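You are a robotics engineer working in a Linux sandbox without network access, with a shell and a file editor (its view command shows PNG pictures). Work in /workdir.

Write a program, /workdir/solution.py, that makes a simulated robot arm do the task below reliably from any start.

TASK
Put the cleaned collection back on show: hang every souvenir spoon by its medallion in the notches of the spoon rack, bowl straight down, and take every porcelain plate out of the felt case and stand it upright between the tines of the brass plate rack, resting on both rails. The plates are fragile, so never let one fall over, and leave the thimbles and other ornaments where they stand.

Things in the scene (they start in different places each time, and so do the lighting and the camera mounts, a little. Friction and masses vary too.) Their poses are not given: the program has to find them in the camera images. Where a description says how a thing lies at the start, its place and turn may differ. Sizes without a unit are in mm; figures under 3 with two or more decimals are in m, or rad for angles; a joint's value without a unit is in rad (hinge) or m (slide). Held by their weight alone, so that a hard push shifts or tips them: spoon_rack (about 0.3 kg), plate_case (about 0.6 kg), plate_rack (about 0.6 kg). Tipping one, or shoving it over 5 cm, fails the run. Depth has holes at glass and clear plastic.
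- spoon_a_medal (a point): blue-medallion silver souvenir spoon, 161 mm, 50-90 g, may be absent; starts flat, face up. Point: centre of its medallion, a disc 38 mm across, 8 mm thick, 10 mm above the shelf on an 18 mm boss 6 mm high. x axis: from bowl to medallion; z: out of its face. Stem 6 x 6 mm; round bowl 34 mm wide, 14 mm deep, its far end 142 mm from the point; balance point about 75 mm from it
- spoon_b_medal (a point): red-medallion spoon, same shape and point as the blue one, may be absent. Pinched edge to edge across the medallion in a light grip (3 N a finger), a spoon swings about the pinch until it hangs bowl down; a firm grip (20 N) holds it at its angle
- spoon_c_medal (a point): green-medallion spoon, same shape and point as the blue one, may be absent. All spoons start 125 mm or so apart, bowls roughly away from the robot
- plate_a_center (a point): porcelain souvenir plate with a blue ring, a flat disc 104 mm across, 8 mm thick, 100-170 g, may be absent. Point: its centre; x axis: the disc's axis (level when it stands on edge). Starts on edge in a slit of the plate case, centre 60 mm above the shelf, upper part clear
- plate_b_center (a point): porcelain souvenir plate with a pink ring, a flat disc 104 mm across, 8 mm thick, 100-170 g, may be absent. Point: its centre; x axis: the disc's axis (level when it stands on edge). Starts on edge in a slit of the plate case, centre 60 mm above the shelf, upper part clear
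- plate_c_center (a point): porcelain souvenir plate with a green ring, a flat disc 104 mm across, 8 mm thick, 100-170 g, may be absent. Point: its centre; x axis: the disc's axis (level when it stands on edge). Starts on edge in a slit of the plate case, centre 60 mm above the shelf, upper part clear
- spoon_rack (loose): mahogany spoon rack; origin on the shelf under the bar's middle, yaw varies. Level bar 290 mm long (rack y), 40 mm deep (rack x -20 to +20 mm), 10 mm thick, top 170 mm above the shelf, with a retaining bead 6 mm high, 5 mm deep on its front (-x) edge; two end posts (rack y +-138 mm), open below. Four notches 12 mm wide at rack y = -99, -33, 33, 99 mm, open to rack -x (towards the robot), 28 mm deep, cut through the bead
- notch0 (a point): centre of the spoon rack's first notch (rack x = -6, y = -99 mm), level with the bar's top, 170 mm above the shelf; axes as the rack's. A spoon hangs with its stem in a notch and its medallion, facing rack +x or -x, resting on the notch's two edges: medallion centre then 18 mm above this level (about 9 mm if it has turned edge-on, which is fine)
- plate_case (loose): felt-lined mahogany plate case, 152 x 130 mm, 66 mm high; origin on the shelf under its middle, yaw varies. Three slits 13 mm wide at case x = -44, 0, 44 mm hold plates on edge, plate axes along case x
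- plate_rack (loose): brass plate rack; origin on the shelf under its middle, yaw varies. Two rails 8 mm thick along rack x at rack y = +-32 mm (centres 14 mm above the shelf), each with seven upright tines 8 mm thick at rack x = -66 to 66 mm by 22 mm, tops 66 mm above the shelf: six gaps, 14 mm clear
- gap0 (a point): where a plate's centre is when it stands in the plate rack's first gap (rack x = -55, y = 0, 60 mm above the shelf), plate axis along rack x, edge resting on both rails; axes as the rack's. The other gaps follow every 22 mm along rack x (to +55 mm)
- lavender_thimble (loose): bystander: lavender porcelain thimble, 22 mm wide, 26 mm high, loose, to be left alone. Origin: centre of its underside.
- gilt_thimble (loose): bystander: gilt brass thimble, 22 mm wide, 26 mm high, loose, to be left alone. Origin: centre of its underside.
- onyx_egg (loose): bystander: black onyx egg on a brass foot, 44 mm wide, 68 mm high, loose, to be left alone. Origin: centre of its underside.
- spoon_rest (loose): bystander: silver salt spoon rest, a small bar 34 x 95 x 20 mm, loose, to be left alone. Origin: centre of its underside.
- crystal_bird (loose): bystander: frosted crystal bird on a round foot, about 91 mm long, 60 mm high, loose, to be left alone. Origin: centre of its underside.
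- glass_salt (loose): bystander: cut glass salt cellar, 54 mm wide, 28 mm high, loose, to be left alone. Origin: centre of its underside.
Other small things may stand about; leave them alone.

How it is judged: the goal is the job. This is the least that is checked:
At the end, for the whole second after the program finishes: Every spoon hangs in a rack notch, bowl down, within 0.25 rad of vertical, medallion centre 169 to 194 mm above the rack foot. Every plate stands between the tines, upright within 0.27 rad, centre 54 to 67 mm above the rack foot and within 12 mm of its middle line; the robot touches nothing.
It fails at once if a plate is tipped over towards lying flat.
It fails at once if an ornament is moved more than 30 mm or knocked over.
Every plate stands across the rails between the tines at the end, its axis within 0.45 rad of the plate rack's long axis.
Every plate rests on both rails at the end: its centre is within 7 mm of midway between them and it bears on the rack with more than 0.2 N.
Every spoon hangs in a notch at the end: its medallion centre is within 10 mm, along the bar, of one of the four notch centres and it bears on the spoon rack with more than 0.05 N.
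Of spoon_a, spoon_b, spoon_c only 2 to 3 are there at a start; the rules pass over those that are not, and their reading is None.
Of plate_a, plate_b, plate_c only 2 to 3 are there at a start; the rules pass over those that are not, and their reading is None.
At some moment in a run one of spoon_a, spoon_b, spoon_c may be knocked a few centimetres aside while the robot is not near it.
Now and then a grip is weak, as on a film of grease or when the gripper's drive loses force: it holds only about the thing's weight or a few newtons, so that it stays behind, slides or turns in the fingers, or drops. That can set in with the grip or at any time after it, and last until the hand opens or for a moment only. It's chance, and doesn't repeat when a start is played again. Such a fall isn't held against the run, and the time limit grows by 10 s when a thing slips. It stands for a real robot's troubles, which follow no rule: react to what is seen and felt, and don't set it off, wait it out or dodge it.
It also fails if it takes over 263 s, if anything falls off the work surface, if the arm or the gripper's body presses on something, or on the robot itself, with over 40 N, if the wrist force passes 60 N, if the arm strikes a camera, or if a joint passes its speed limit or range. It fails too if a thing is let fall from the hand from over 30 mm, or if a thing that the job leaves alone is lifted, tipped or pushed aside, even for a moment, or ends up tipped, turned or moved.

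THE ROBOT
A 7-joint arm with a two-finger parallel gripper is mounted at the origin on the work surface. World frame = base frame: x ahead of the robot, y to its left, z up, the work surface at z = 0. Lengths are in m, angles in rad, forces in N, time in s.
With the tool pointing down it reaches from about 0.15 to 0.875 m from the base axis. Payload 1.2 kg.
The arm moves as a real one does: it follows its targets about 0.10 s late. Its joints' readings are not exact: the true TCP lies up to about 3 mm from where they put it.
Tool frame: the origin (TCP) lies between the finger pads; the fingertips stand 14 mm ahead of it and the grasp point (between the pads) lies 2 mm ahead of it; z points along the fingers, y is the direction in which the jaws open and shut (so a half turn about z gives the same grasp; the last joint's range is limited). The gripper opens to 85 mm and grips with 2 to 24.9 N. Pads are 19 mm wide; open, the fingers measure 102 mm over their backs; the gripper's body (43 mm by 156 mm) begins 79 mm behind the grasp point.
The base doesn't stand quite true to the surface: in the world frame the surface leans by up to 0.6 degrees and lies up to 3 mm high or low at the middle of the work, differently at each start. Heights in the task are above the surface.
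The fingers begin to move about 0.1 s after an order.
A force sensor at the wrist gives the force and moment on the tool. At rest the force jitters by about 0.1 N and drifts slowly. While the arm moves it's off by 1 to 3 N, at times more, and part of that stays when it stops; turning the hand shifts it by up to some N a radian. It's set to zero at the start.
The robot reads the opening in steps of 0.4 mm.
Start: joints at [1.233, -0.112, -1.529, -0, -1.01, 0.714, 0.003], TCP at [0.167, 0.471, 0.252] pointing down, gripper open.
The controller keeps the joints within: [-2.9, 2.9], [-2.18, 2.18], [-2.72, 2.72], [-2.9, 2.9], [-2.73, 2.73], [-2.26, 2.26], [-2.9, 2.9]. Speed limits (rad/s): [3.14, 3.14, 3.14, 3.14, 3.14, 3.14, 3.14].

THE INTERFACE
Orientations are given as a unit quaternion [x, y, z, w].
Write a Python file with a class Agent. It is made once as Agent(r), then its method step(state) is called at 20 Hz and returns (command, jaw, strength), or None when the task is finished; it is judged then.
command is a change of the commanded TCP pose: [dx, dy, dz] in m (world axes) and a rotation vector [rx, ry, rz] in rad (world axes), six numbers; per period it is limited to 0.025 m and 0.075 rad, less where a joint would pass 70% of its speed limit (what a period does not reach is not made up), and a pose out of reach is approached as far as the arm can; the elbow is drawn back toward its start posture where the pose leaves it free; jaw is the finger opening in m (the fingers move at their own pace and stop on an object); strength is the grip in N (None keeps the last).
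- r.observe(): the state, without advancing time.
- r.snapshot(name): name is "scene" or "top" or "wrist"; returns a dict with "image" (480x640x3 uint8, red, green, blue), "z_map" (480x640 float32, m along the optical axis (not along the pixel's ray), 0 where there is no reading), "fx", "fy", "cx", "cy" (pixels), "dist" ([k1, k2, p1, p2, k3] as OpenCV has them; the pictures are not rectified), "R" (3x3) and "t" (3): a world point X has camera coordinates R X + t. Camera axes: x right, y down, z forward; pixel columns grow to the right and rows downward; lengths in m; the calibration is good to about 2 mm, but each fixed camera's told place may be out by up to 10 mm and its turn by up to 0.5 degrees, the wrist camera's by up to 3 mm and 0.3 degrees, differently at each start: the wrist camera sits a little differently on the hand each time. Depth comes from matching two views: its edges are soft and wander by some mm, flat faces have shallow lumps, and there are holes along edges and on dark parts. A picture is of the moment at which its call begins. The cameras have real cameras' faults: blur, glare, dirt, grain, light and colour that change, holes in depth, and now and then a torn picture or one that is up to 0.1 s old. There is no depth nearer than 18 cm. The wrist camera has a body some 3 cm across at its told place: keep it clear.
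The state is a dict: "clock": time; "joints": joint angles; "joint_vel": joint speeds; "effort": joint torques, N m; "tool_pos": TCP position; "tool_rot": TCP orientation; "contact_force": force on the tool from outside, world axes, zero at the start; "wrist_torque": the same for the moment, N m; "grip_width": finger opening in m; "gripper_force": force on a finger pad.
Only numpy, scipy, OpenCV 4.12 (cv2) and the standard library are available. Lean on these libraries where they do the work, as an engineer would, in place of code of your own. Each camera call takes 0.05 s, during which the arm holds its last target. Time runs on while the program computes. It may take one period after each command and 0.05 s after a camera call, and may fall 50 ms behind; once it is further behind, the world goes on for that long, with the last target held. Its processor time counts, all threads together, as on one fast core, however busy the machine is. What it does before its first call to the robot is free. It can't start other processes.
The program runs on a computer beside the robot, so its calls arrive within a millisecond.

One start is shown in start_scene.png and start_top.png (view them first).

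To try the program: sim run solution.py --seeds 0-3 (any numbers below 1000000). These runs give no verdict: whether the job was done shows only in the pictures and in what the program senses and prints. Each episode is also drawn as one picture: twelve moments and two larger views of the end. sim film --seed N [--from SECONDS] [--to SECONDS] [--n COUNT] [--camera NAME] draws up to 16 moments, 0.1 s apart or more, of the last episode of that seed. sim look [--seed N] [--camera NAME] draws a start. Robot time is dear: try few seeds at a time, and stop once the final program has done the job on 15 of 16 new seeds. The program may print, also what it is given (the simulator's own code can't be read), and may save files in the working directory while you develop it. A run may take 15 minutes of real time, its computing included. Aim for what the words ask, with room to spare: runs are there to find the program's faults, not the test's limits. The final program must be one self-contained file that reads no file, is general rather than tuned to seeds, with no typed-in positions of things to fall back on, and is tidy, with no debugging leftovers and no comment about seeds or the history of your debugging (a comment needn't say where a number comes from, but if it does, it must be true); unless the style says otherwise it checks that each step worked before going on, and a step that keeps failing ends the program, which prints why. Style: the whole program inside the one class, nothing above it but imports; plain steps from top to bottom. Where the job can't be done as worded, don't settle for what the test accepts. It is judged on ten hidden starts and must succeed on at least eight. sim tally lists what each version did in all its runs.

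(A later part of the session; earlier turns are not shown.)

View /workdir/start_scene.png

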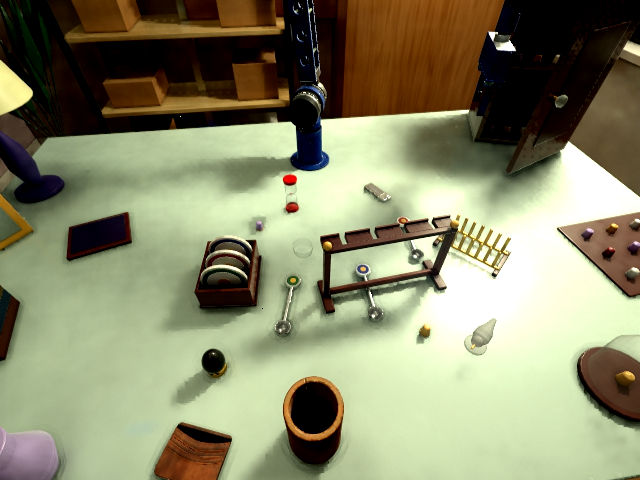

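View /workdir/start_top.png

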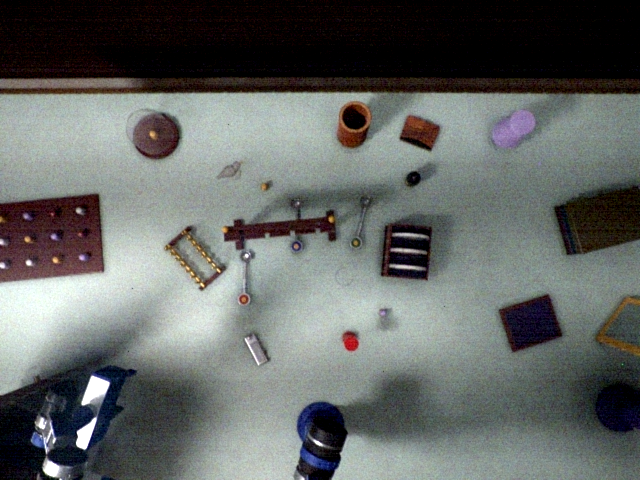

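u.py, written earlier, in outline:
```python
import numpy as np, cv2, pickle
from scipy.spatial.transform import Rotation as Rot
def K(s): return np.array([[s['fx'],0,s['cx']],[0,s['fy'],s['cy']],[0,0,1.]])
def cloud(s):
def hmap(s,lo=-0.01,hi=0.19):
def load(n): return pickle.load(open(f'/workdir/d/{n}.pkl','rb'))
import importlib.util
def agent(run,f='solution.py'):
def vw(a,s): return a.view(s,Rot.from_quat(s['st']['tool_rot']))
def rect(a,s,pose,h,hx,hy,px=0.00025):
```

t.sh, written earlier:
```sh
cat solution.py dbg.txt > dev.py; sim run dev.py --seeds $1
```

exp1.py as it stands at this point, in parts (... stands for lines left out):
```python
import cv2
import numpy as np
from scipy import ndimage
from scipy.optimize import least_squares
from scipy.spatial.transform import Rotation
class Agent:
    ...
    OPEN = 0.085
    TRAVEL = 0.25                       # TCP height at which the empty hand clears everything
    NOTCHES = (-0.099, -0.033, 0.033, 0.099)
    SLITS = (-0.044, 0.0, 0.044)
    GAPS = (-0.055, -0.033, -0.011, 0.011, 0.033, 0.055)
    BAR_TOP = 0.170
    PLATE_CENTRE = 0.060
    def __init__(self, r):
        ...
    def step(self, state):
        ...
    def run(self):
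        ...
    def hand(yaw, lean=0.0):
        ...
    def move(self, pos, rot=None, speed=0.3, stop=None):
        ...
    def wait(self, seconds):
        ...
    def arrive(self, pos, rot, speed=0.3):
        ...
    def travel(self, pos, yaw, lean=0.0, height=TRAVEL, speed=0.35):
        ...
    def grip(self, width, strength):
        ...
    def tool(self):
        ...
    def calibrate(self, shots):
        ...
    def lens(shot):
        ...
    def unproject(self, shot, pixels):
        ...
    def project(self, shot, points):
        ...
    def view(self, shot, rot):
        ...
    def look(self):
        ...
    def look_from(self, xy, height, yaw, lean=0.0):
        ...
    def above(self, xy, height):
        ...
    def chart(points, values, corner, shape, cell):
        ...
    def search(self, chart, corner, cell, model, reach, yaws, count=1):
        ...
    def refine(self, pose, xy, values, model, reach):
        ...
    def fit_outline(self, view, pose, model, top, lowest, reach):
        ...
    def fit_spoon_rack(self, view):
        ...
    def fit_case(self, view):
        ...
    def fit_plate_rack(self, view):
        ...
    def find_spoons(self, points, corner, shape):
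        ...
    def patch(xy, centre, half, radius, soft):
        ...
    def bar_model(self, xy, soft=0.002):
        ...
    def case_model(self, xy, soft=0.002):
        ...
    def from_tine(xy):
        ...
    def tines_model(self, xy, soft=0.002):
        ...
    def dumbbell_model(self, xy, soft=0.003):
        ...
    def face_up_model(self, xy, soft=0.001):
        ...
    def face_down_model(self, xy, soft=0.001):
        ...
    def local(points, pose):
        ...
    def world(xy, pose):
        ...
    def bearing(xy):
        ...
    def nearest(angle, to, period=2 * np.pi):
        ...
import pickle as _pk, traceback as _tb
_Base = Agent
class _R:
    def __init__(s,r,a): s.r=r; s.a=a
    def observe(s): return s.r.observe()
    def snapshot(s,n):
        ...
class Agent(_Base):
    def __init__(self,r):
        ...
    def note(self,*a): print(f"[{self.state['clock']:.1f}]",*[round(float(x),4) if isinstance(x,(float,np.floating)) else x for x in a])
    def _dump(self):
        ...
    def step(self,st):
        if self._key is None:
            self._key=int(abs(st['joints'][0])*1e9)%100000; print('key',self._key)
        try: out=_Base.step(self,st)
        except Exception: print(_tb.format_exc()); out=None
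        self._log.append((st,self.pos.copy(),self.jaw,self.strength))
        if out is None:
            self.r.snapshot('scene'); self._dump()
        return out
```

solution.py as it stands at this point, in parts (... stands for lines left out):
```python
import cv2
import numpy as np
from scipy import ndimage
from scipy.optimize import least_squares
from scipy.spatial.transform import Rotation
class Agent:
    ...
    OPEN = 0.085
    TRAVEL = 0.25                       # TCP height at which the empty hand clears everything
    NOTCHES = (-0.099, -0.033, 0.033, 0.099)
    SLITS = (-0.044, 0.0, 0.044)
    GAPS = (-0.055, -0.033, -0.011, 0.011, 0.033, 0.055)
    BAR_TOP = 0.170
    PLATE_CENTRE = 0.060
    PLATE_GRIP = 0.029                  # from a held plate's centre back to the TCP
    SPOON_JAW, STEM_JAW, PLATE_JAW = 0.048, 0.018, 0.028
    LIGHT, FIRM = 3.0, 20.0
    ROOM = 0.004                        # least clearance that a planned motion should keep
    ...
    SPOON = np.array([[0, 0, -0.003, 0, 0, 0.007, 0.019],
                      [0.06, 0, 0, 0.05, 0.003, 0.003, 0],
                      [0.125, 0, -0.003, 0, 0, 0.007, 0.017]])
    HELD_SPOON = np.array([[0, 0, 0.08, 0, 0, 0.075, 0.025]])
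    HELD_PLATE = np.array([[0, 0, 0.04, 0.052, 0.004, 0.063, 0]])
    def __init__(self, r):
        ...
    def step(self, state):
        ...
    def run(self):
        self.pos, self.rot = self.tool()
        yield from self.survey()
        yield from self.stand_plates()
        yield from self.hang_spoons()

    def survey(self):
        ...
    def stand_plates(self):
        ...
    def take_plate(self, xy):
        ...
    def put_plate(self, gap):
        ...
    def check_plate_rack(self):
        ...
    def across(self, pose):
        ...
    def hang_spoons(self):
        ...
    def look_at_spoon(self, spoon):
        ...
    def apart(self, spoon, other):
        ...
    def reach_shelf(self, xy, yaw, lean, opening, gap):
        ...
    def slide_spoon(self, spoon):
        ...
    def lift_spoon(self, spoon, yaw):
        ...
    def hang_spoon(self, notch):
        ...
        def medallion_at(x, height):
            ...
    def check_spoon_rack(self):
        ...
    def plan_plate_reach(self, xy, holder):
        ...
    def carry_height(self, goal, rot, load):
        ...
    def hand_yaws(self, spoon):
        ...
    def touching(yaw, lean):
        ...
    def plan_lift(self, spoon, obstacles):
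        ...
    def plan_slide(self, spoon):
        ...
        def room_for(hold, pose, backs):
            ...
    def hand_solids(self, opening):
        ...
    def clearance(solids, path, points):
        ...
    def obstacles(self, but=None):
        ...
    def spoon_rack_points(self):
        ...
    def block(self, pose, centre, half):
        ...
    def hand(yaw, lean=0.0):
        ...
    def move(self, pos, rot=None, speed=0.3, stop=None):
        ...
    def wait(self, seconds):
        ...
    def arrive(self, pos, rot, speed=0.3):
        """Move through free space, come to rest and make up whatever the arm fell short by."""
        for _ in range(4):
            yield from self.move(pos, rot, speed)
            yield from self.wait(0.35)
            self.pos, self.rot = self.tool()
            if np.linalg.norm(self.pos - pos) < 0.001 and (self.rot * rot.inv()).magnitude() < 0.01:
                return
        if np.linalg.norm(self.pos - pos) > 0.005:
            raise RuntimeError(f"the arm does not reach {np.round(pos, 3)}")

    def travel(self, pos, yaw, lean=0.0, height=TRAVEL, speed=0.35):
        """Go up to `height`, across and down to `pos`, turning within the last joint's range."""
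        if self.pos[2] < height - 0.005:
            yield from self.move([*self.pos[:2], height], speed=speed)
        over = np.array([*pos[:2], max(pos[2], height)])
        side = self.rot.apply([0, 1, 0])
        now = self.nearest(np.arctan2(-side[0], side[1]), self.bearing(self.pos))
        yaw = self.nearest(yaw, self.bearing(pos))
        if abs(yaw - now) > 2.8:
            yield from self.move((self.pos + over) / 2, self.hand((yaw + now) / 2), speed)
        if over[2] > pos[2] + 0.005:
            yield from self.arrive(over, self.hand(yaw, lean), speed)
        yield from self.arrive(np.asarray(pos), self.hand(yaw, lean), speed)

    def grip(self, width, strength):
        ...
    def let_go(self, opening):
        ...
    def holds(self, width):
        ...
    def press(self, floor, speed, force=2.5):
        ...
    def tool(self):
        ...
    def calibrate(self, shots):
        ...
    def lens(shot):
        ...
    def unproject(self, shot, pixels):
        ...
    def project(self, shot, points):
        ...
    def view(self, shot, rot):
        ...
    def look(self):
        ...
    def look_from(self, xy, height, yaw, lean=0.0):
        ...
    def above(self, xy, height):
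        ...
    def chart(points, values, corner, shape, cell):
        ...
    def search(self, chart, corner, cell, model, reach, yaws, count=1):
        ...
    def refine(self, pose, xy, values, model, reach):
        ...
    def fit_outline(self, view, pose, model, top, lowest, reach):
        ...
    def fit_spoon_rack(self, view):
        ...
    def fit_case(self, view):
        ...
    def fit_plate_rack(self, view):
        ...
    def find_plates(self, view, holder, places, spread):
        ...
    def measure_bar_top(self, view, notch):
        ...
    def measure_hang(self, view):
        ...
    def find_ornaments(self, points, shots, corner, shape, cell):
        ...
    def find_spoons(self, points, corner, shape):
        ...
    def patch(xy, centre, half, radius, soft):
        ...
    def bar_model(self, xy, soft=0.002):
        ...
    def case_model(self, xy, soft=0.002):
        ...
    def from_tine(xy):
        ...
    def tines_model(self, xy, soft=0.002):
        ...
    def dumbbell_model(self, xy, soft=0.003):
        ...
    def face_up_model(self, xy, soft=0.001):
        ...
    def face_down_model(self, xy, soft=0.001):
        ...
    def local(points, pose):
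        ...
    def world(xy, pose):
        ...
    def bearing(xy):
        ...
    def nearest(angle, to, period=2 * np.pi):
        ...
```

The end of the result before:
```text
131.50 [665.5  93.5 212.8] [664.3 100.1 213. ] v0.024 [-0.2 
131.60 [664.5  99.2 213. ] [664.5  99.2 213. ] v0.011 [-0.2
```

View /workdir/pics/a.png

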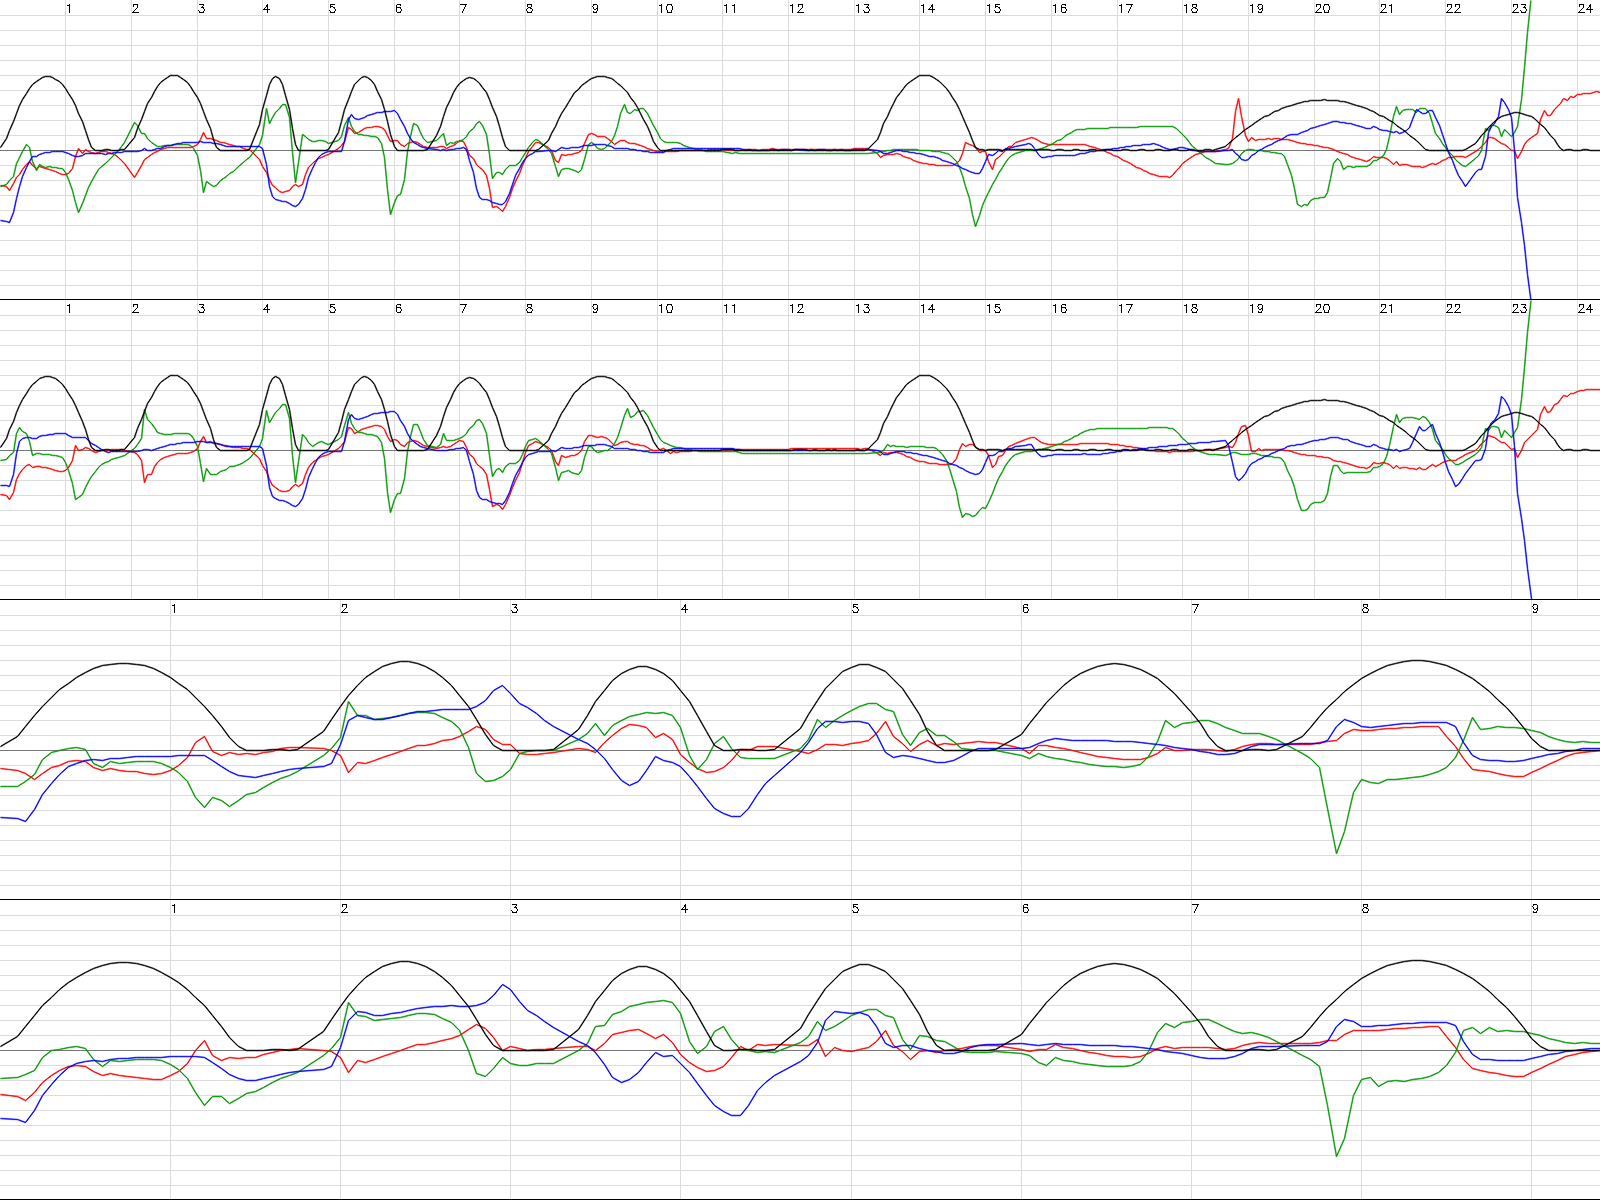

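```bash
cd /workdir; cat > ed.py <<'E'
c=open('solution.py').read()
def rep(a,b):
    global c
    assert c.count(a)==1,(c.count(a),a)
    c=c.replace(a,b)
def func(name,new):
    global c
    import re
    i=c.index(f'    def {name}('); m=re.search(r'\n\n    (def |@|# ---)',c[i:])
    c=c[:i]+new.strip('\n')+(c[i+m.start():] if m else '\n')
def save(): open('solution.py','w').write(c)
E
python3 - <<'E'
from ed import *
func('arrive','''
    def arrive(self, pos, rot, speed=0.3, within=0.0006):
        """Move through free space and wait for the arm to get there; make up any lasting shortfall."""
        for _ in range(3):
            yield from self.move(pos, rot, speed)
            there = 0
            for _ in range(30):
                yield np.zeros(6)
                now, now_rot = self.tool()
                close = np.linalg.norm(now - pos) < within and (now_rot * rot.inv()).magnitude() < 10 * within
                there = there + 1 if close else 0
                if there == 3:
                    return
            self.pos, self.rot = self.tool()
        if np.linalg.norm(self.pos - pos) > 0.004:
            raise RuntimeError(f"the arm does not reach {np.round(pos, 3)}")
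''')
rep("yield from self.arrive(over, self.hand(yaw, lean), speed)","yield from self.arrive(over, self.hand(yaw, lean), speed, 0.004)")
rep("""        self.pos, self.rot = self.tool()
        yield from self.survey()""","""        yield from self.wait(1.2)       # the arm sags at first, then settles on its target
        self.pos, self.rot = self.tool()
        yield from self.survey()""")
save()
E
sed -i 's/self._log.append((st,self.pos.copy()/self._log.append((st,np.array(getattr(self,"pos",st["tool_pos"]))/' dbg.txt
rm d/run_*; time sh t.sh 0,1,5,7 > out.txt; grep -v '\] plate -\?0' out.txt
```

```text
seed 0: ran (103.01 s, 2.36 s of it while the program computed)
  peaks (forces smoothed over 0.04 s; joint_speed as a share of its limit): {'wrist_N': 3.12, 'joint_speed': 0.43}
  printed:
    key 70516
    [13.1] spoon rack 0.7522 [ 0.712  0.06  -0.175]
    [13.1] plate case 0.9211 [ 0.404 -0.252 -0.314]
    [13.1] plate rack 0.4378 [0.5   0.468 0.384]
    [13.1] spoon 0.77 [ 0.5   -0.124  6.19   0.01 ] [0.595 0.562 0.261 0.599]
    [13.1] spoon 0.71 [0.543 0.22  0.398 0.01 ] [0.202 0.541 0.613 0.502]
    [13.1] spoon 0.71 [ 0.509 -0.013  0.033  0.01 ] [0.268 0.644 0.695 0.614]
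    [18.3] plate rack [501.686 468.353 354.585] []
    [26.9] plate grasp False 0 0.0079 [-0.697 -2.49  -0.146]
    [28.4] carry 0.237
    [36.6] plate down True 0 -0.7374 [ 0.063 -2.111  2.837]
    [41.3] plate rack [501.391 468.352 353.069] [-0.055]
    [49.7] plate grasp False 0 0.0079 [-0.324 -2.21   0.066]
    [51.2] carry 0.237
    [59.5] plate down True 0 -0.7326 [ 0.066 -3.01   2.762]
    [64.0] plate rack [501.391 468.352 353.069] [-0.055, -0.011]
    [72.5] plate grasp False 0 0.0079 [-0.417 -2.321  0.057]
    [74.1] carry 0.237
    [82.5] plate down True 0 -0.8766 [-0.663 -2.884  3.554]
    [87.3] plate rack [501.391 468.352 353.069] [-0.055, -0.011, 0.033]
    [101.1] spoon rack 0.7656 [ 0.712  0.06  -0.175]
    [101.1] plate case 0.8032 [ 0.404 -0.252 -0.314]
    [101.1] plate rack 0.0776 [0.624 0.512 0.314]
    Stopped: the plate rack is not to be seen.
seed 1: stopped at 163.47 s: the arm or the gripper's body pressed on something with over 40 N (gripper body/arm wrist3 on spoon_rack_c6) (163.47 s, 3.03 s of it while the program computed)
  peaks (forces smoothed over 0.04 s; joint_speed as a share of its limit): {'wrist_N': 40.26, 'joint_speed': 0.49}
  printed:
    key 46760
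    [14.6] spoon rack 0.7746 [ 0.54  -0.052 -0.105]
    [14.6] plate case 0.8889 [ 0.384 -0.376 -0.803]
    [14.6] plate rack 0.5222 [0.536 0.404 0.593]
    [14.6] spoon 0.72 [0.483 0.161 0.275 0.01 ] [0.259 0.626 0.623 0.606]
    [14.6] spoon 0.7 [ 0.468 -0.044  0.242  0.01 ] [0.27  0.638 0.682 0.603]
    [14.6] spoon 0.66 [ 0.523 -0.088  0.113  0.01 ] [0.302 0.678 0.661 0.645]
    [19.0] plate rack [537.794 403.457 570.299] []
    [27.8] plate grasp False 0 0.0079 [-0.455  1.384 -0.018]
    [36.4] plate grasp False 0 0.0079 [-0.715  1.392 -0.151]
    [37.9] carry 0.2315
    [46.3] plate down True 0 0.2644 [-2.016  0.091  2.465]
    [50.9] plate rack [537.657 403.227 571.833] [-0.055]
    [59.6] plate grasp False 0 0.0079 [-0.437  1.36   0.11 ]
    [61.1] carry 0.2316
    [69.8] plate down True 0 -0.3469 [-1.738  0.501  2.294]
    [74.3] plate rack [537.657 403.227 571.833] [-0.055, -0.011]
    [83.0] plate grasp False 0 0.0079 [-0.526  1.441  0.596]
    [84.5] carry 0.2915
    [94.2] plate down True 0 -0.8869 [-1.818  0.047  2.362]
    [98.9] plate rack [537.657 403.227 571.833] [-0.055, -0.011, 0.033]
    [102.3] spoon 0.58 [0.484 0.159 0.271 0.01 ] [0.097 0.539 0.552 0.52 ]
    [102.3] lift room 0.0011 [0.484 0.159 0.271 0.01 ]
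    [102.3] slide 0 0.2713 0.3 [0.484 0.179 0.271 0.01 ]
    [107.0] shelf False True 1.3137
    [112.8] spoon 0.58 [0.484 0.179 0.287 0.01 ] [0.092 0.53  0.534 0.51 ]
    [112.8] lift room 0.0124 [0.484 0.179 0.287 0.01 ]
    [117.7] shelf False True 2.239
    [118.2] pinch 0.0376 3.0
    [118.7] SPOON STAYED [0.484 0.179 0.032] 0.0345
    [122.2] spoon 0.6 [0.482 0.183 0.262 0.01 ] [0.101 0.537 0.545 0.52 ]
    [122.2] lift room 0.015 [0.482 0.183 0.262 0.01 ]
    [127.1] shelf False True 2.2422
    [127.7] pinch 0.0376 3.0
    [129.9] carry 0.2384
    [135.3] stem pts 445
    [135.3] hang [-0.193  0.016  0.981] [542.402 -53.695 -79.79 ] 0.1685 0.1672
    [139.8] seated True -0.2616 0.0376
    [143.1] spoon rack [542.698 -53.847 -79.543] [0, 1182, 0, 0]
    [144.6] spoon 0.46 [ 0.467 -0.044  0.241  0.01 ] [0.133 0.607 0.744 0.587]
    [144.6] lift room 0.0 [ 0.467 -0.044  0.241  0.01 ]
    [144.6] slide 0 0.2409 0.55 [ 0.392 -0.044  0.241  0.01 ]
    [149.4] shelf False True 1.6185
    [158.7] spoon 0.43 [ 0.394 -0.045  1.304  0.01 ] [0.395 0.475 0.634 0.489]
    [158.7] lift room 0.015 [ 0.394 -0.045  1.304  0.01 ]
seed 5: stopped at 168.75 s: the program stopped with an error, or used up its computing time (168.75 s, 3.6 s of it while the program computed)
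  peaks (forces smoothed over 0.04 s; joint_speed as a share of its limit): {'wrist_N': 5.09, 'joint_speed': 0.42}
  printed:
    Traceback (most recent call last):
      File "/workdir/dev.py", line 892, in step
        self.r.snapshot('scene'); self._dump()
                                  ~~~~~~~~~~^^
      File "/workdir/dev.py", line 884, in _dump
        _pk.dump(dict(shots=self._shots,log=self._log,vars={k:v for k,v in self.__dict__.items() if k not in('r','job','_shots','_log')}),open(f'/workdir/d/run_{self._key}.pkl','wb'))
        ~~~~~~~~^^^^^^^^^^^^^^^^^^^^^^^^^^^^^^^^^^^^^^^^^^^^^^^^^^^^^^^^^^^^^^^^^^^^^^^^^^^^^^^^^^^^^^^^^^^^^^^^^^^^^^^^^^^^^^^^^^^^^^^^^^^^^^^^^^^^^^^^^^^^^^^^^^^^^^^^^^^^^^^^^^^^^^^
    OSError: [Errno 27] File too large
    key 14680
    [13.3] spoon rack 0.8005 [ 0.704  0.104 -0.035]
    [13.3] plate case 0.7138 [ 0.496 -0.428 -0.942]
    [13.3] plate rack 0.5565 [0.504 0.344 0.454]
    [13.3] spoon 0.74 [ 0.523 -0.125  0.269  0.01 ] [0.222 0.584 0.583 0.56 ]
    [13.3] spoon 0.73 [ 0.518 -0.17   5.945  0.01 ] [0.592 0.6   0.213 0.602]
    [13.3] spoon 0.7 [0.466 0.215 0.167 0.01 ] [0.164 0.542 0.612 0.514]
    [17.9] plate rack [503.606 343.732 476.986] []
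    [27.7] plate grasp False 0 0.0079 [ 0.153 -1.194  1.111]
    [29.2] carry 0.2358
    [37.5] plate down True 0 -0.3148 [-0.158 -1.324  3.118]
    [42.4] plate rack [503.262 343.449 479.66 ] [-0.055]
    [52.0] plate grasp False 0 0.0079 [ 0.06  -1.114  1.374]
    [53.6] carry 0.2358
    [62.1] plate down True 0 -0.4774 [-0.082 -1.871  3.191]
    [66.9] plate rack [503.262 343.449 479.66 ] [-0.055, -0.011]
    [76.8] plate grasp False 0 0.0079 [ 0.032 -1.206  1.997]
    [78.4] carry 0.2358
    [87.1] plate down True 0 -0.6751 [ 0.044 -1.444  2.833]
    [91.6] plate rack [503.262 343.449 479.66 ] [-0.055, -0.011, 0.033]
    [94.8] spoon 0.61 [0.486 0.16  0.358 0.01 ] [0.108 0.551 0.566 0.524]
    [94.8] spoon 0.42 [0.485 0.161 1.815 0.01 ] [0.365 0.446 0.723 0.447]
    [94.8] lift room 0.015 [0.486 0.16  0.358 0.01 ]
    [100.1] shelf False True 0.7008
    [100.7] pinch 0.0376 3.0
    [102.9] carry 0.2384
    [105.5] stem pts 388
    [105.5] hang [-0.128  0.019  0.991] [703.162 102.832 -64.948] 0.1687 0.1691
    [109.8] seated True -0.3164 0.0376
    [113.4] spoon rack [703.026 102.676 -66.699] [0, 1205, 0, 0]
    [116.2] spoon 0.61 [ 0.519 -0.168  5.943  0.01 ] [0.518 0.503 0.104 0.526]
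    [116.2] spoon 0.58 [ 0.525 -0.124  0.27   0.01 ] [0.11  0.532 0.545 0.526]
    [116.2] lift room 0.0 [ 0.519 -0.168  5.943  0.01 ]
    [116.2] slide 0.07 -0.3404 0 [ 0.564 -0.168  5.943  0.01 ]
    [122.2] shelf False True 1.2465
    [128.7] spoon 0.63 [ 0.524 -0.124  0.272  0.01 ] [0.093 0.524 0.525 0.505]
    [128.7] spoon 0.6 [ 0.564 -0.168  5.939  0.01 ] [0.522 0.497 0.09  0.508]
    [128.7] lift room 0.015 [ 0.564 -0.168  5.939  0.01 ]
    [133.9] shelf False True 0.9945
    [134.4] pinch 0.0376 2.9999
    [136.7] carry 0.2393
    [139.1] stem pts 381
    [139.1] hang [-0.083 -0.005  0.996] [703.124 102.882 -67.158] 0.1692 0.1692
    [143.6] seated True -0.8032 0.0376
    [147.2] spoon rack [703.028 102.807 -66.754] [0, 1244, 1255, 0]
    [149.6] spoon 0.62 [ 0.524 -0.125  0.272  0.01 ] [0.089 0.513 0.526 0.492]
    [149.6] lift room 0.015 [ 0.524 -0.125  0.272  0.01 ]
    [154.8] shelf False True 1.0966
    [155.3] pinch 0.0376 3.0
    [157.6] carry 0.2376
    [159.8] stem pts 466
    [159.8] hang [-0.235 -0.012  0.972] [703.239 102.948 -63.26 ] 0.1681 0.169
    [165.0] seated True -0.302 0.0376
    [168.6] spoon rack [703.016 102.368 -66.395] [1164, 1247, 1236, 0]
    Done: 3 plates stand and 3 spoons hang.
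seed 7: ran (137.07 s, 2.52 s of it while the program computed)
  peaks (forces smoothed over 0.04 s; joint_speed as a share of its limit): {'wrist_N': 4.45, 'joint_speed': 0.44}
  printed:
    key 48890
    [13.6] spoon rack 0.8032 [ 0.704  0.124 -0.035]
    [13.6] plate case 0.9268 [ 0.396 -0.356 -0.663]
    [13.6] plate rack 0.4908 [0.476 0.392 0.454]
    [13.6] spoon 0.75 [0.506 0.059 0.018 0.01 ] [0.245 0.604 0.589 0.571]
    [13.6] spoon 0.72 [ 0.465 -0.161  0.275  0.01 ] [0.239 0.579 0.594 0.558]
    [18.1] plate rack [480.224 392.67  461.43 ] []
    [27.6] plate grasp False 0 0.0079 [-0.625 -0.348 -0.298]
    [29.2] carry 0.2381
    [37.8] plate down True 0 -0.3456 [-0.812 -1.77   3.763]
    [42.8] plate rack [479.91  392.542 460.644] [-0.055]
    [52.3] plate grasp False 0 0.0079 [-0.717 -0.469  0.05 ]
    [53.8] carry 0.2382
    [62.5] plate down True 0 -0.394 [-0.766 -1.642  2.665]
    [66.9] plate rack [479.91  392.542 460.644] [-0.055, -0.011]
    [76.3] plate grasp False 0 0.0079 [-0.603 -0.565  0.214]
    [77.8] carry 0.2382
    [86.8] plate down True 0 -0.4208 [-0.84  -1.009  2.052]
    [91.2] plate rack [479.91  392.542 460.644] [-0.055, -0.011, 0.033]
    [95.9] spoon 0.62 [ 0.418 -0.189  0.32   0.01 ] [0.1   0.511 0.477 0.453]
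    [95.9] spoon 0.44 [0.506 0.061 0.032 0.01 ] [0.205 0.579 0.606 0.565]
    [95.9] lift room 0.015 [ 0.418 -0.189  0.32   0.01 ]
    [101.0] shelf False True 0.3093
    [101.5] pinch 0.0376 2.9999
    [103.8] carry 0.2403
    [106.6] stem pts 419
    [106.6] hang [-0.16  -0.014  0.987] [704.749 125.837  -9.997] 0.1719 0.1725
    [112.0] seated True -0.0907 0.0376
    [115.5] spoon rack [704.402 125.854  -9.308] [0, 1229, 0, 0]
    [117.0] spoon 0.59 [0.507 0.058 0.02  0.01 ] [0.091 0.536 0.535 0.52 ]
    [117.0] lift room 0.015 [0.507 0.058 0.02  0.01 ]
    [122.2] shelf False True 0.7392
    [122.7] pinch 0.0376 3.0
    [125.0] carry 0.2408
    [127.3] stem pts 471
    [127.3] hang [-0.233  0.009  0.972] [704.848 125.874 -10.548] 0.1725 0.1726
    [132.4] seated True -0.2681 0.0376
    [135.5] spoon rack [704.529 125.931 -10.283] [0, 1209, 1280, 0]
    Done: 3 plates stand and 2 spoons hang.
seed 0 drawn, picture: /workdir/pics/film_32_0.png
seed 1 drawn, picture: /workdir/pics/film_32_1.png
seed 5 drawn, picture: /workdir/pics/film_32_5.png
seed 7 drawn, picture: /workdir/pics/film_32_7.png
4 run

real	3m10.703s
user	0m0.029s
sys	0m0.008s
```

```bash
cd /workdir; sim film --seed 1 --from 146 --to 163.4 --n 16; python3 -c "
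from u import *
r=load('run_70516'); S=r['shots']; print([(round(s['st']['clock'],1),s['name']) for s in S])
s=S[13]; cv2.imwrite('pics/a.png',np.hstack([s['image'][...,::-1],hmap(s)]))"
```

View /workdir/pics/a.png

```text
picture: /workdir/pics/part_0_1.png
[(4.7, 'wrist'), (6.4, 'wrist'), (7.9, 'wrist'), (9.6, 'wrist'), (11.3, 'wrist'), (13.2, 'wrist'), (18.4, 'wrist'), (22.3, 'wrist'), (41.3, 'wrist'), (45.2, 'wrist'), (64.0, 'wrist'), (67.9, 'wrist'), (87.3, 'wrist'), (90.7, 'wrist'), (92.6, 'wrist'), (94.4, 'wrist'), (95.9, 'wrist'), (97.5, 'wrist'), (99.3, 'wrist'), (101.1, 'wrist'), (101.6, 'scene')]
```

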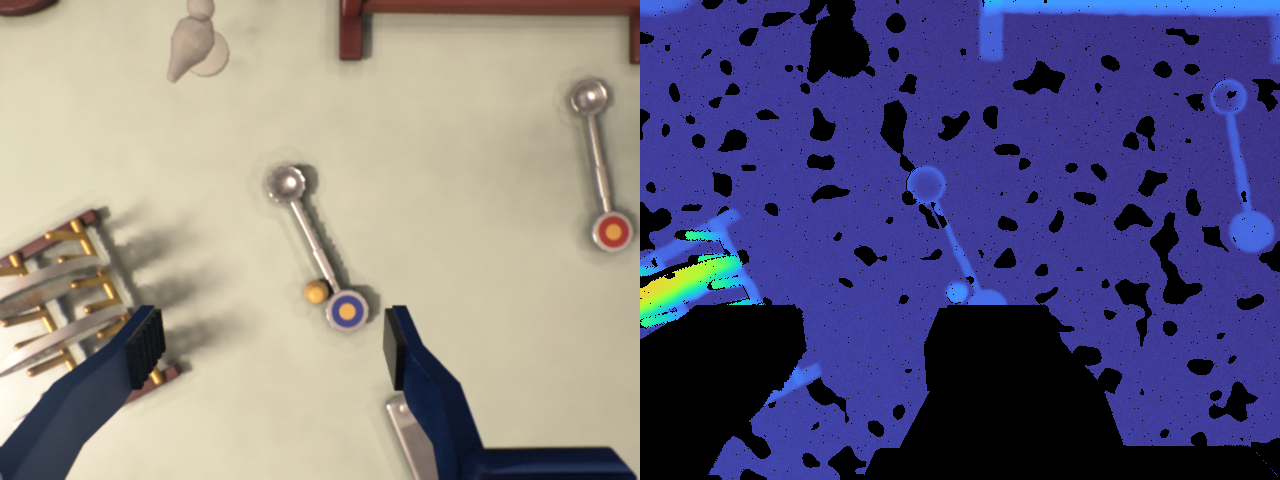

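View /workdir/pics/part_0_1.png

View /workdir/pics/film_32_1.png

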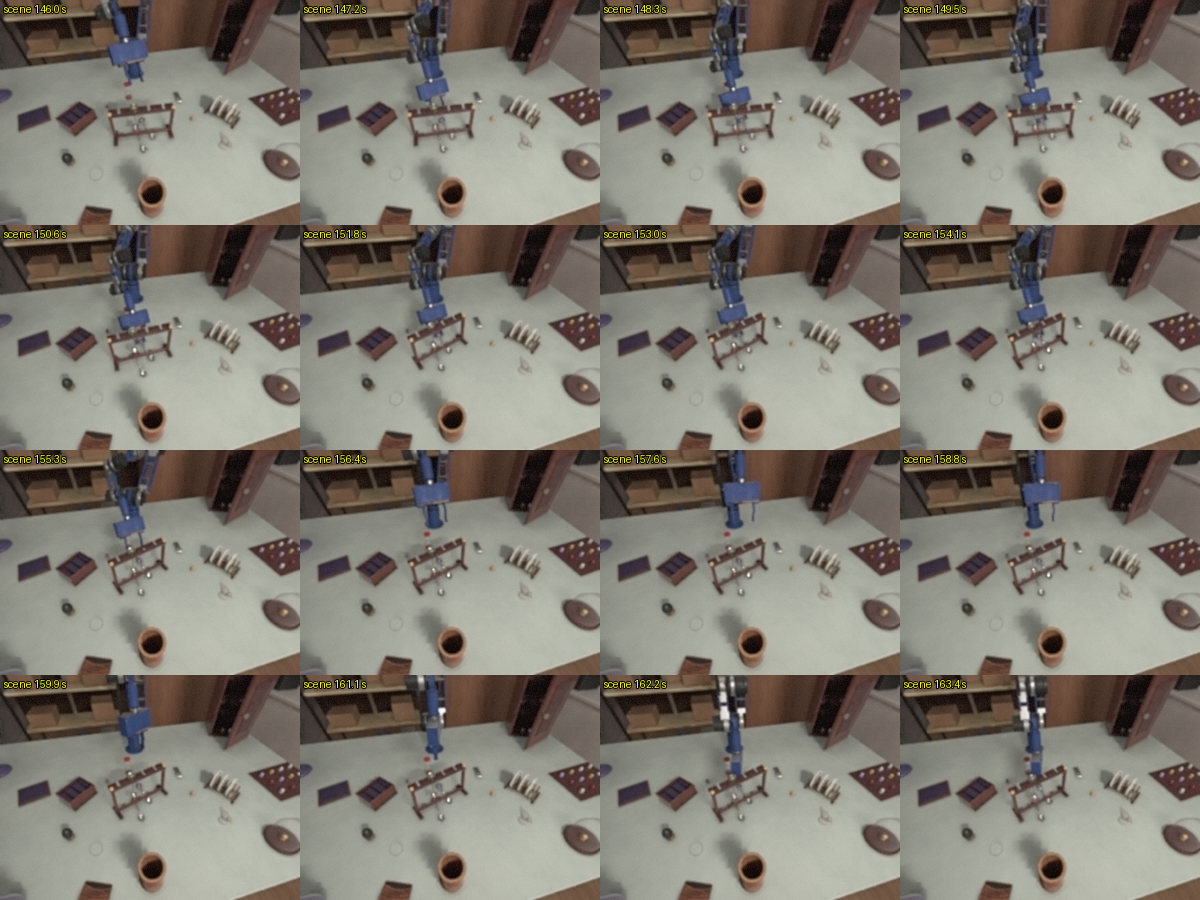

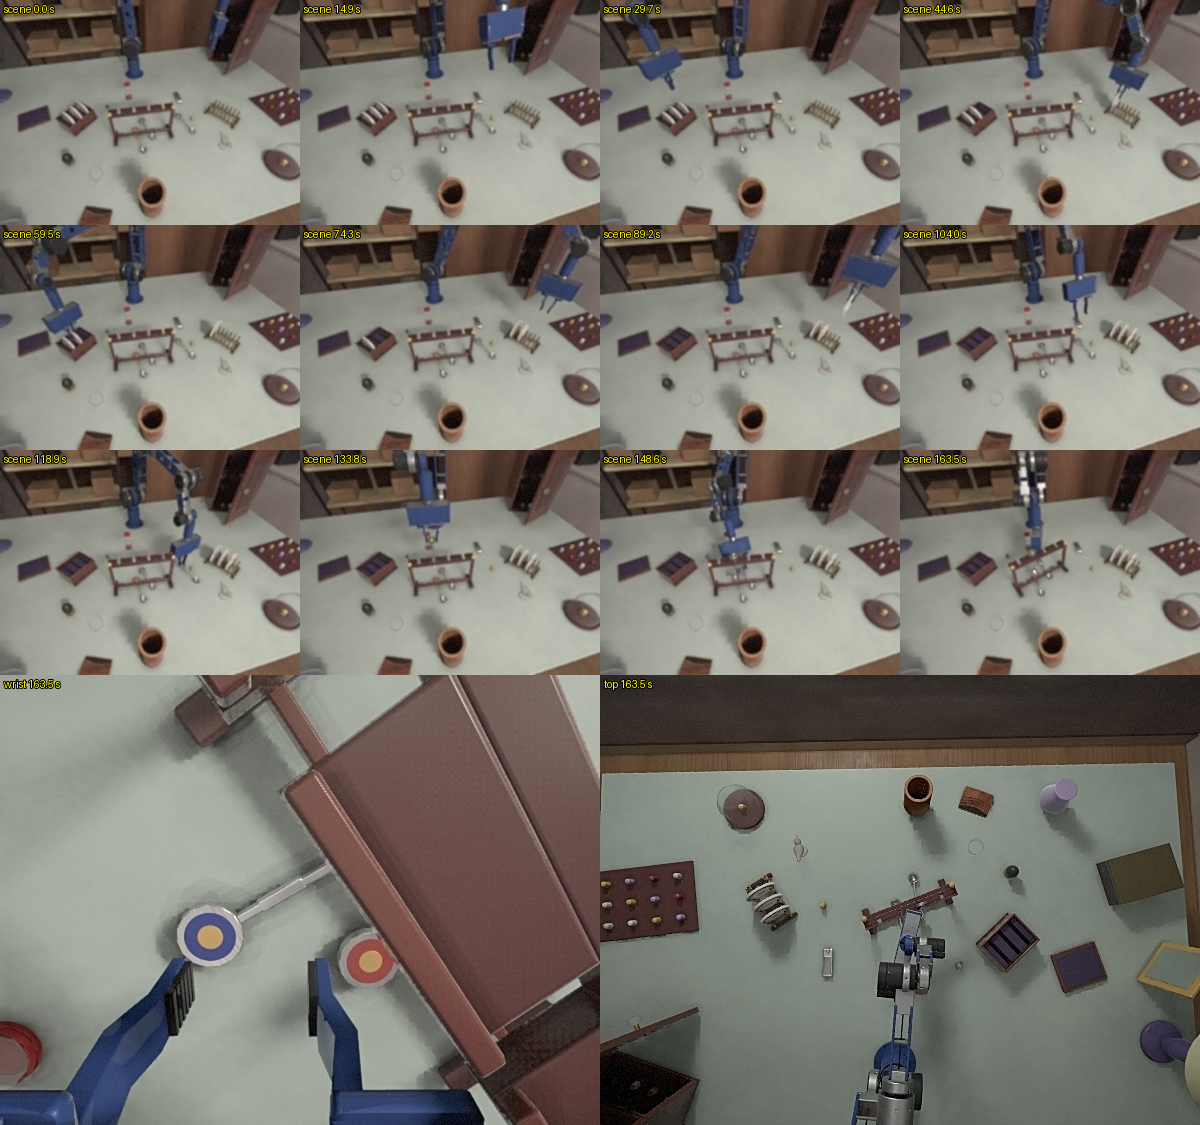

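```bash
cd /workdir; sim film --seed 1 --from 149.2 --to 151.7 --n 6 --camera wrist; python3 -c "
from u import *
d=load('start1'); s=d['scene'][0]; im=np.mean([x['image'] for x in d['scene']],0).astype(np.uint8)[255:335,230:390,::-1]
a=agent(load('run_48890')); s=load('sv1')['v4'][0]
pose=np.array([0.5435,-0.053,-0.08]); s2=cv2.resize((s['image'][100:300,0:220,::-1]*1.6).clip(0,255).astype(np.uint8),None,fx=5,fy=5,interpolation=cv2.INTER_CUBIC)
cv2.imwrite('pics/a.png',np.vstack([cv2.resize(im,(1100,550),interpolation=cv2.INTER_CUBIC),s2]))"; ls -t pics | head -3
```

View /workdir/pics/a.png

```text
picture: /workdir/pics/part_1_1.png
a.png
part_1_1.png
part_0_1.png
```

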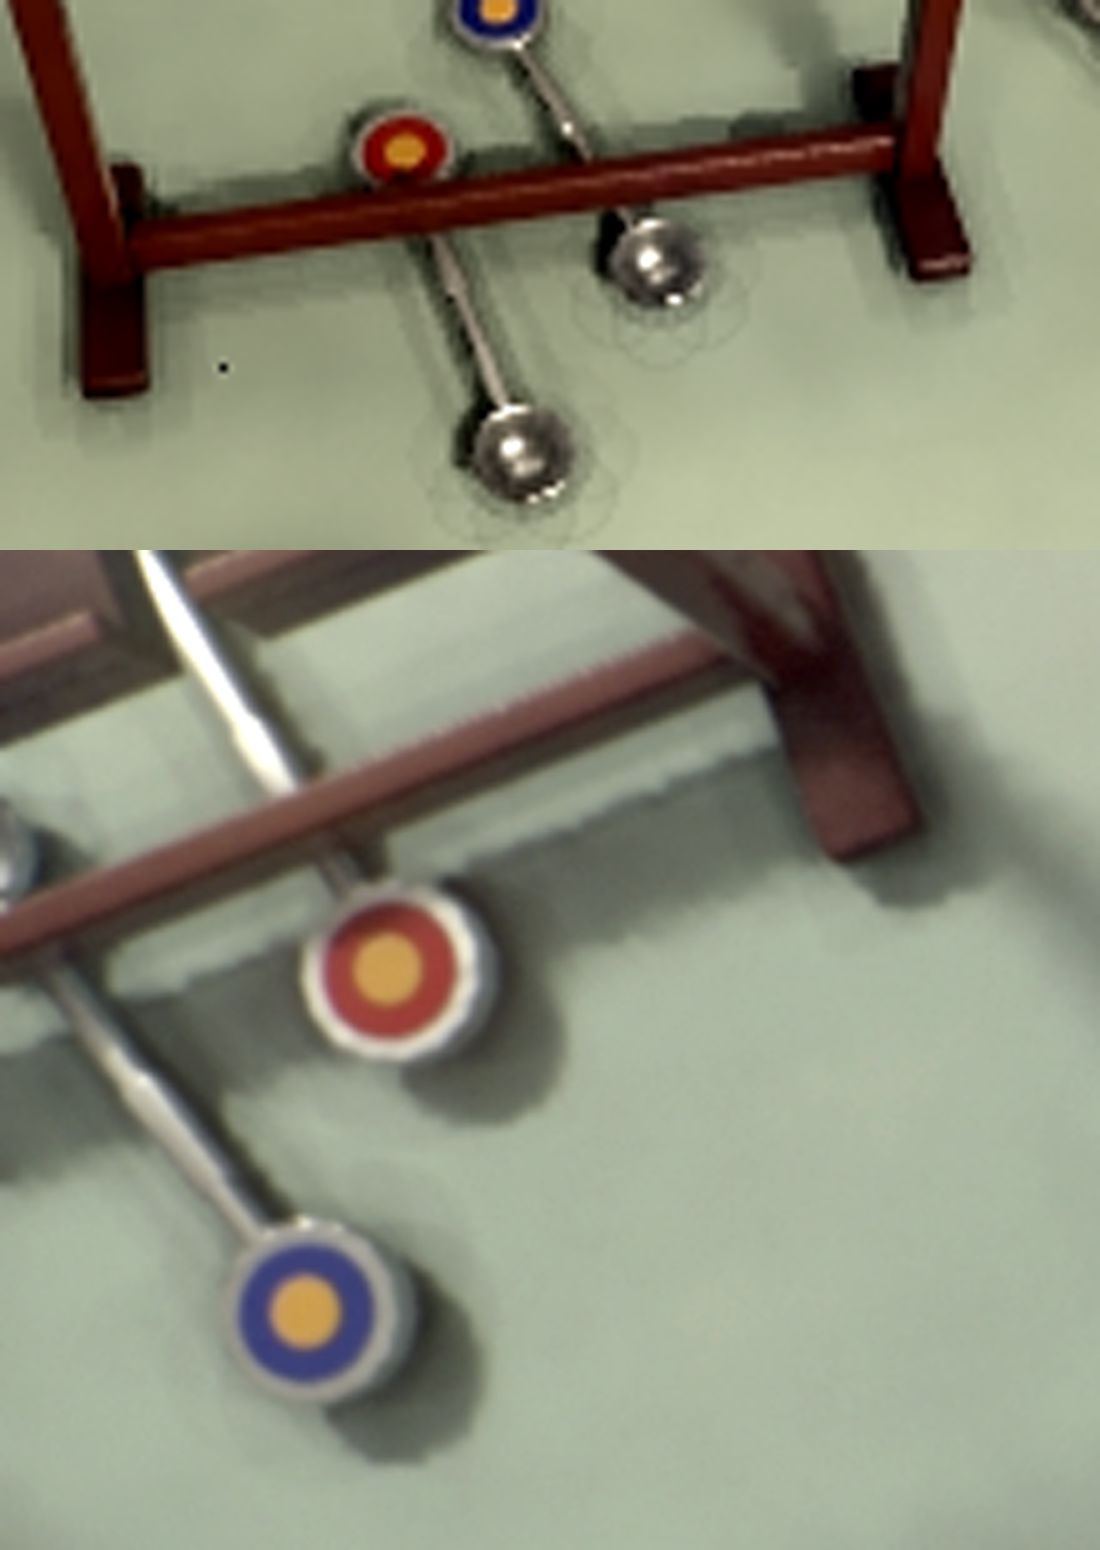

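View /workdir/pics/part_1_1.png

```bash
cd /workdir; cat > o3.py <<'E'
from u import *
# silhouette rays of the stretcher from several views, in the rack's x-z plane
a=agent(load('run_48890')); a.camera_shift=np.zeros(3)
for k,views,p0 in (('sv9',('v1','v2','v3','j0.085'),[0.67,0.0,0.08]),('sv1',('v1','v3','v4'),[0.5435,-0.053,-0.08]),('sw11',('v1','v2','v4','v5'),[0.675,0.01,-0.02])):
  d=load(k); a.spoon_rack=np.array(p0)
  for n in views:
    s=d[n][0]; v=vw(a,s); P=v['points']; S=P[(abs(P[:,2]-0.03)<0.004)]; L=a.local(S,a.spoon_rack); m=(abs(L[:,0])<0.05)&(abs(L[:,1])<0.09)
    if m.sum()<200: continue
    c=np.polyfit(L[m,1],L[m,0],1); pose=np.r_[a.world([c[1],0],a.spoon_rack),a.spoon_rack[2]-c[0]]
    im,_,g=rect(a,s,pose,0.03,0.03,0.06); pr=np.median(im[...,1].astype(float),1); th=(pr.min()+np.percentile(pr,90))/2+10; x=g[:,0,0]*1e3
    i0=i1=120
    while i0>0 and pr[i0]<th: i0-=1
    while i1<239 and pr[i1]<th: i1+=1
    e=a.local(v['eye'],pose); print(k,n,'tan',round(-e[0]/(v['eye'][2]-0.03),3),'width',x[i0]-x[i1],'top',np.percentile(S[m,2],70))
E
python3 o3.py
```

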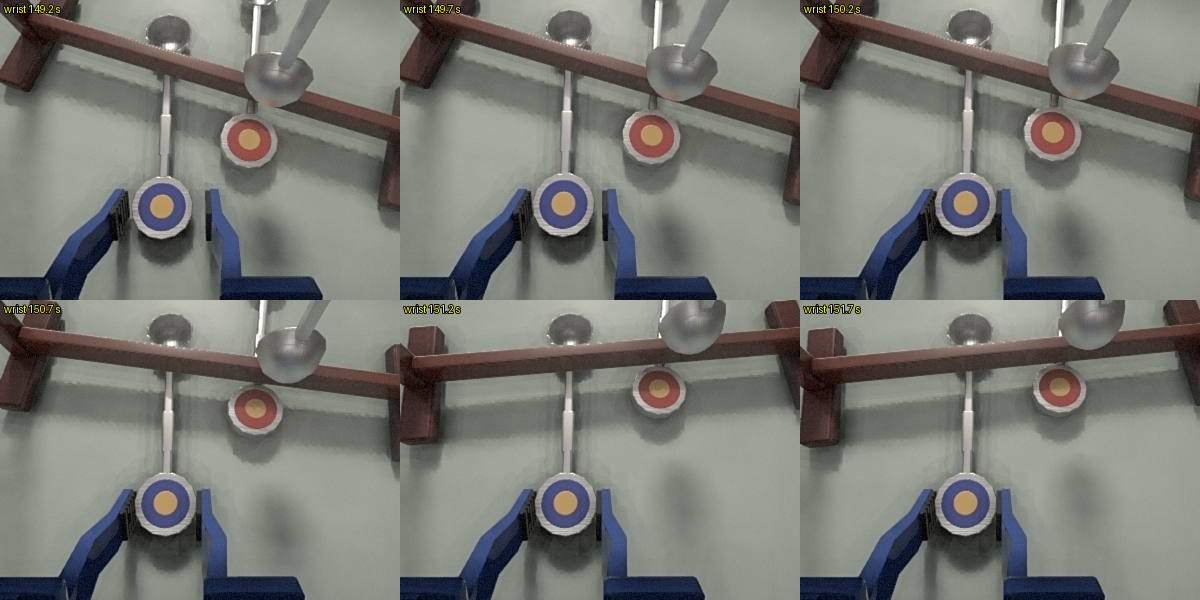

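```text
sv9 v1 tan 0.579 width 16.000000000000014 top 0.030028926
sv9 v2 tan 0.427 width 31.50000000000003 top 0.029999686
sv9 v3 tan 0.617 width 0.0 top 0.029992556
sv1 v1 tan 0.35 width 14.500000000000012 top 0.03126323
sv1 v3 tan 0.326 width 14.000000000000012 top 0.031277176
sv1 v4 tan 0.433 width 16.750000000000014 top 0.031288955
sw11 v1 tan 0.66 width 41.250000000000036 top 0.030028388
sw11 v2 tan 0.641 width 39.250000000000036 top 0.029969916
```

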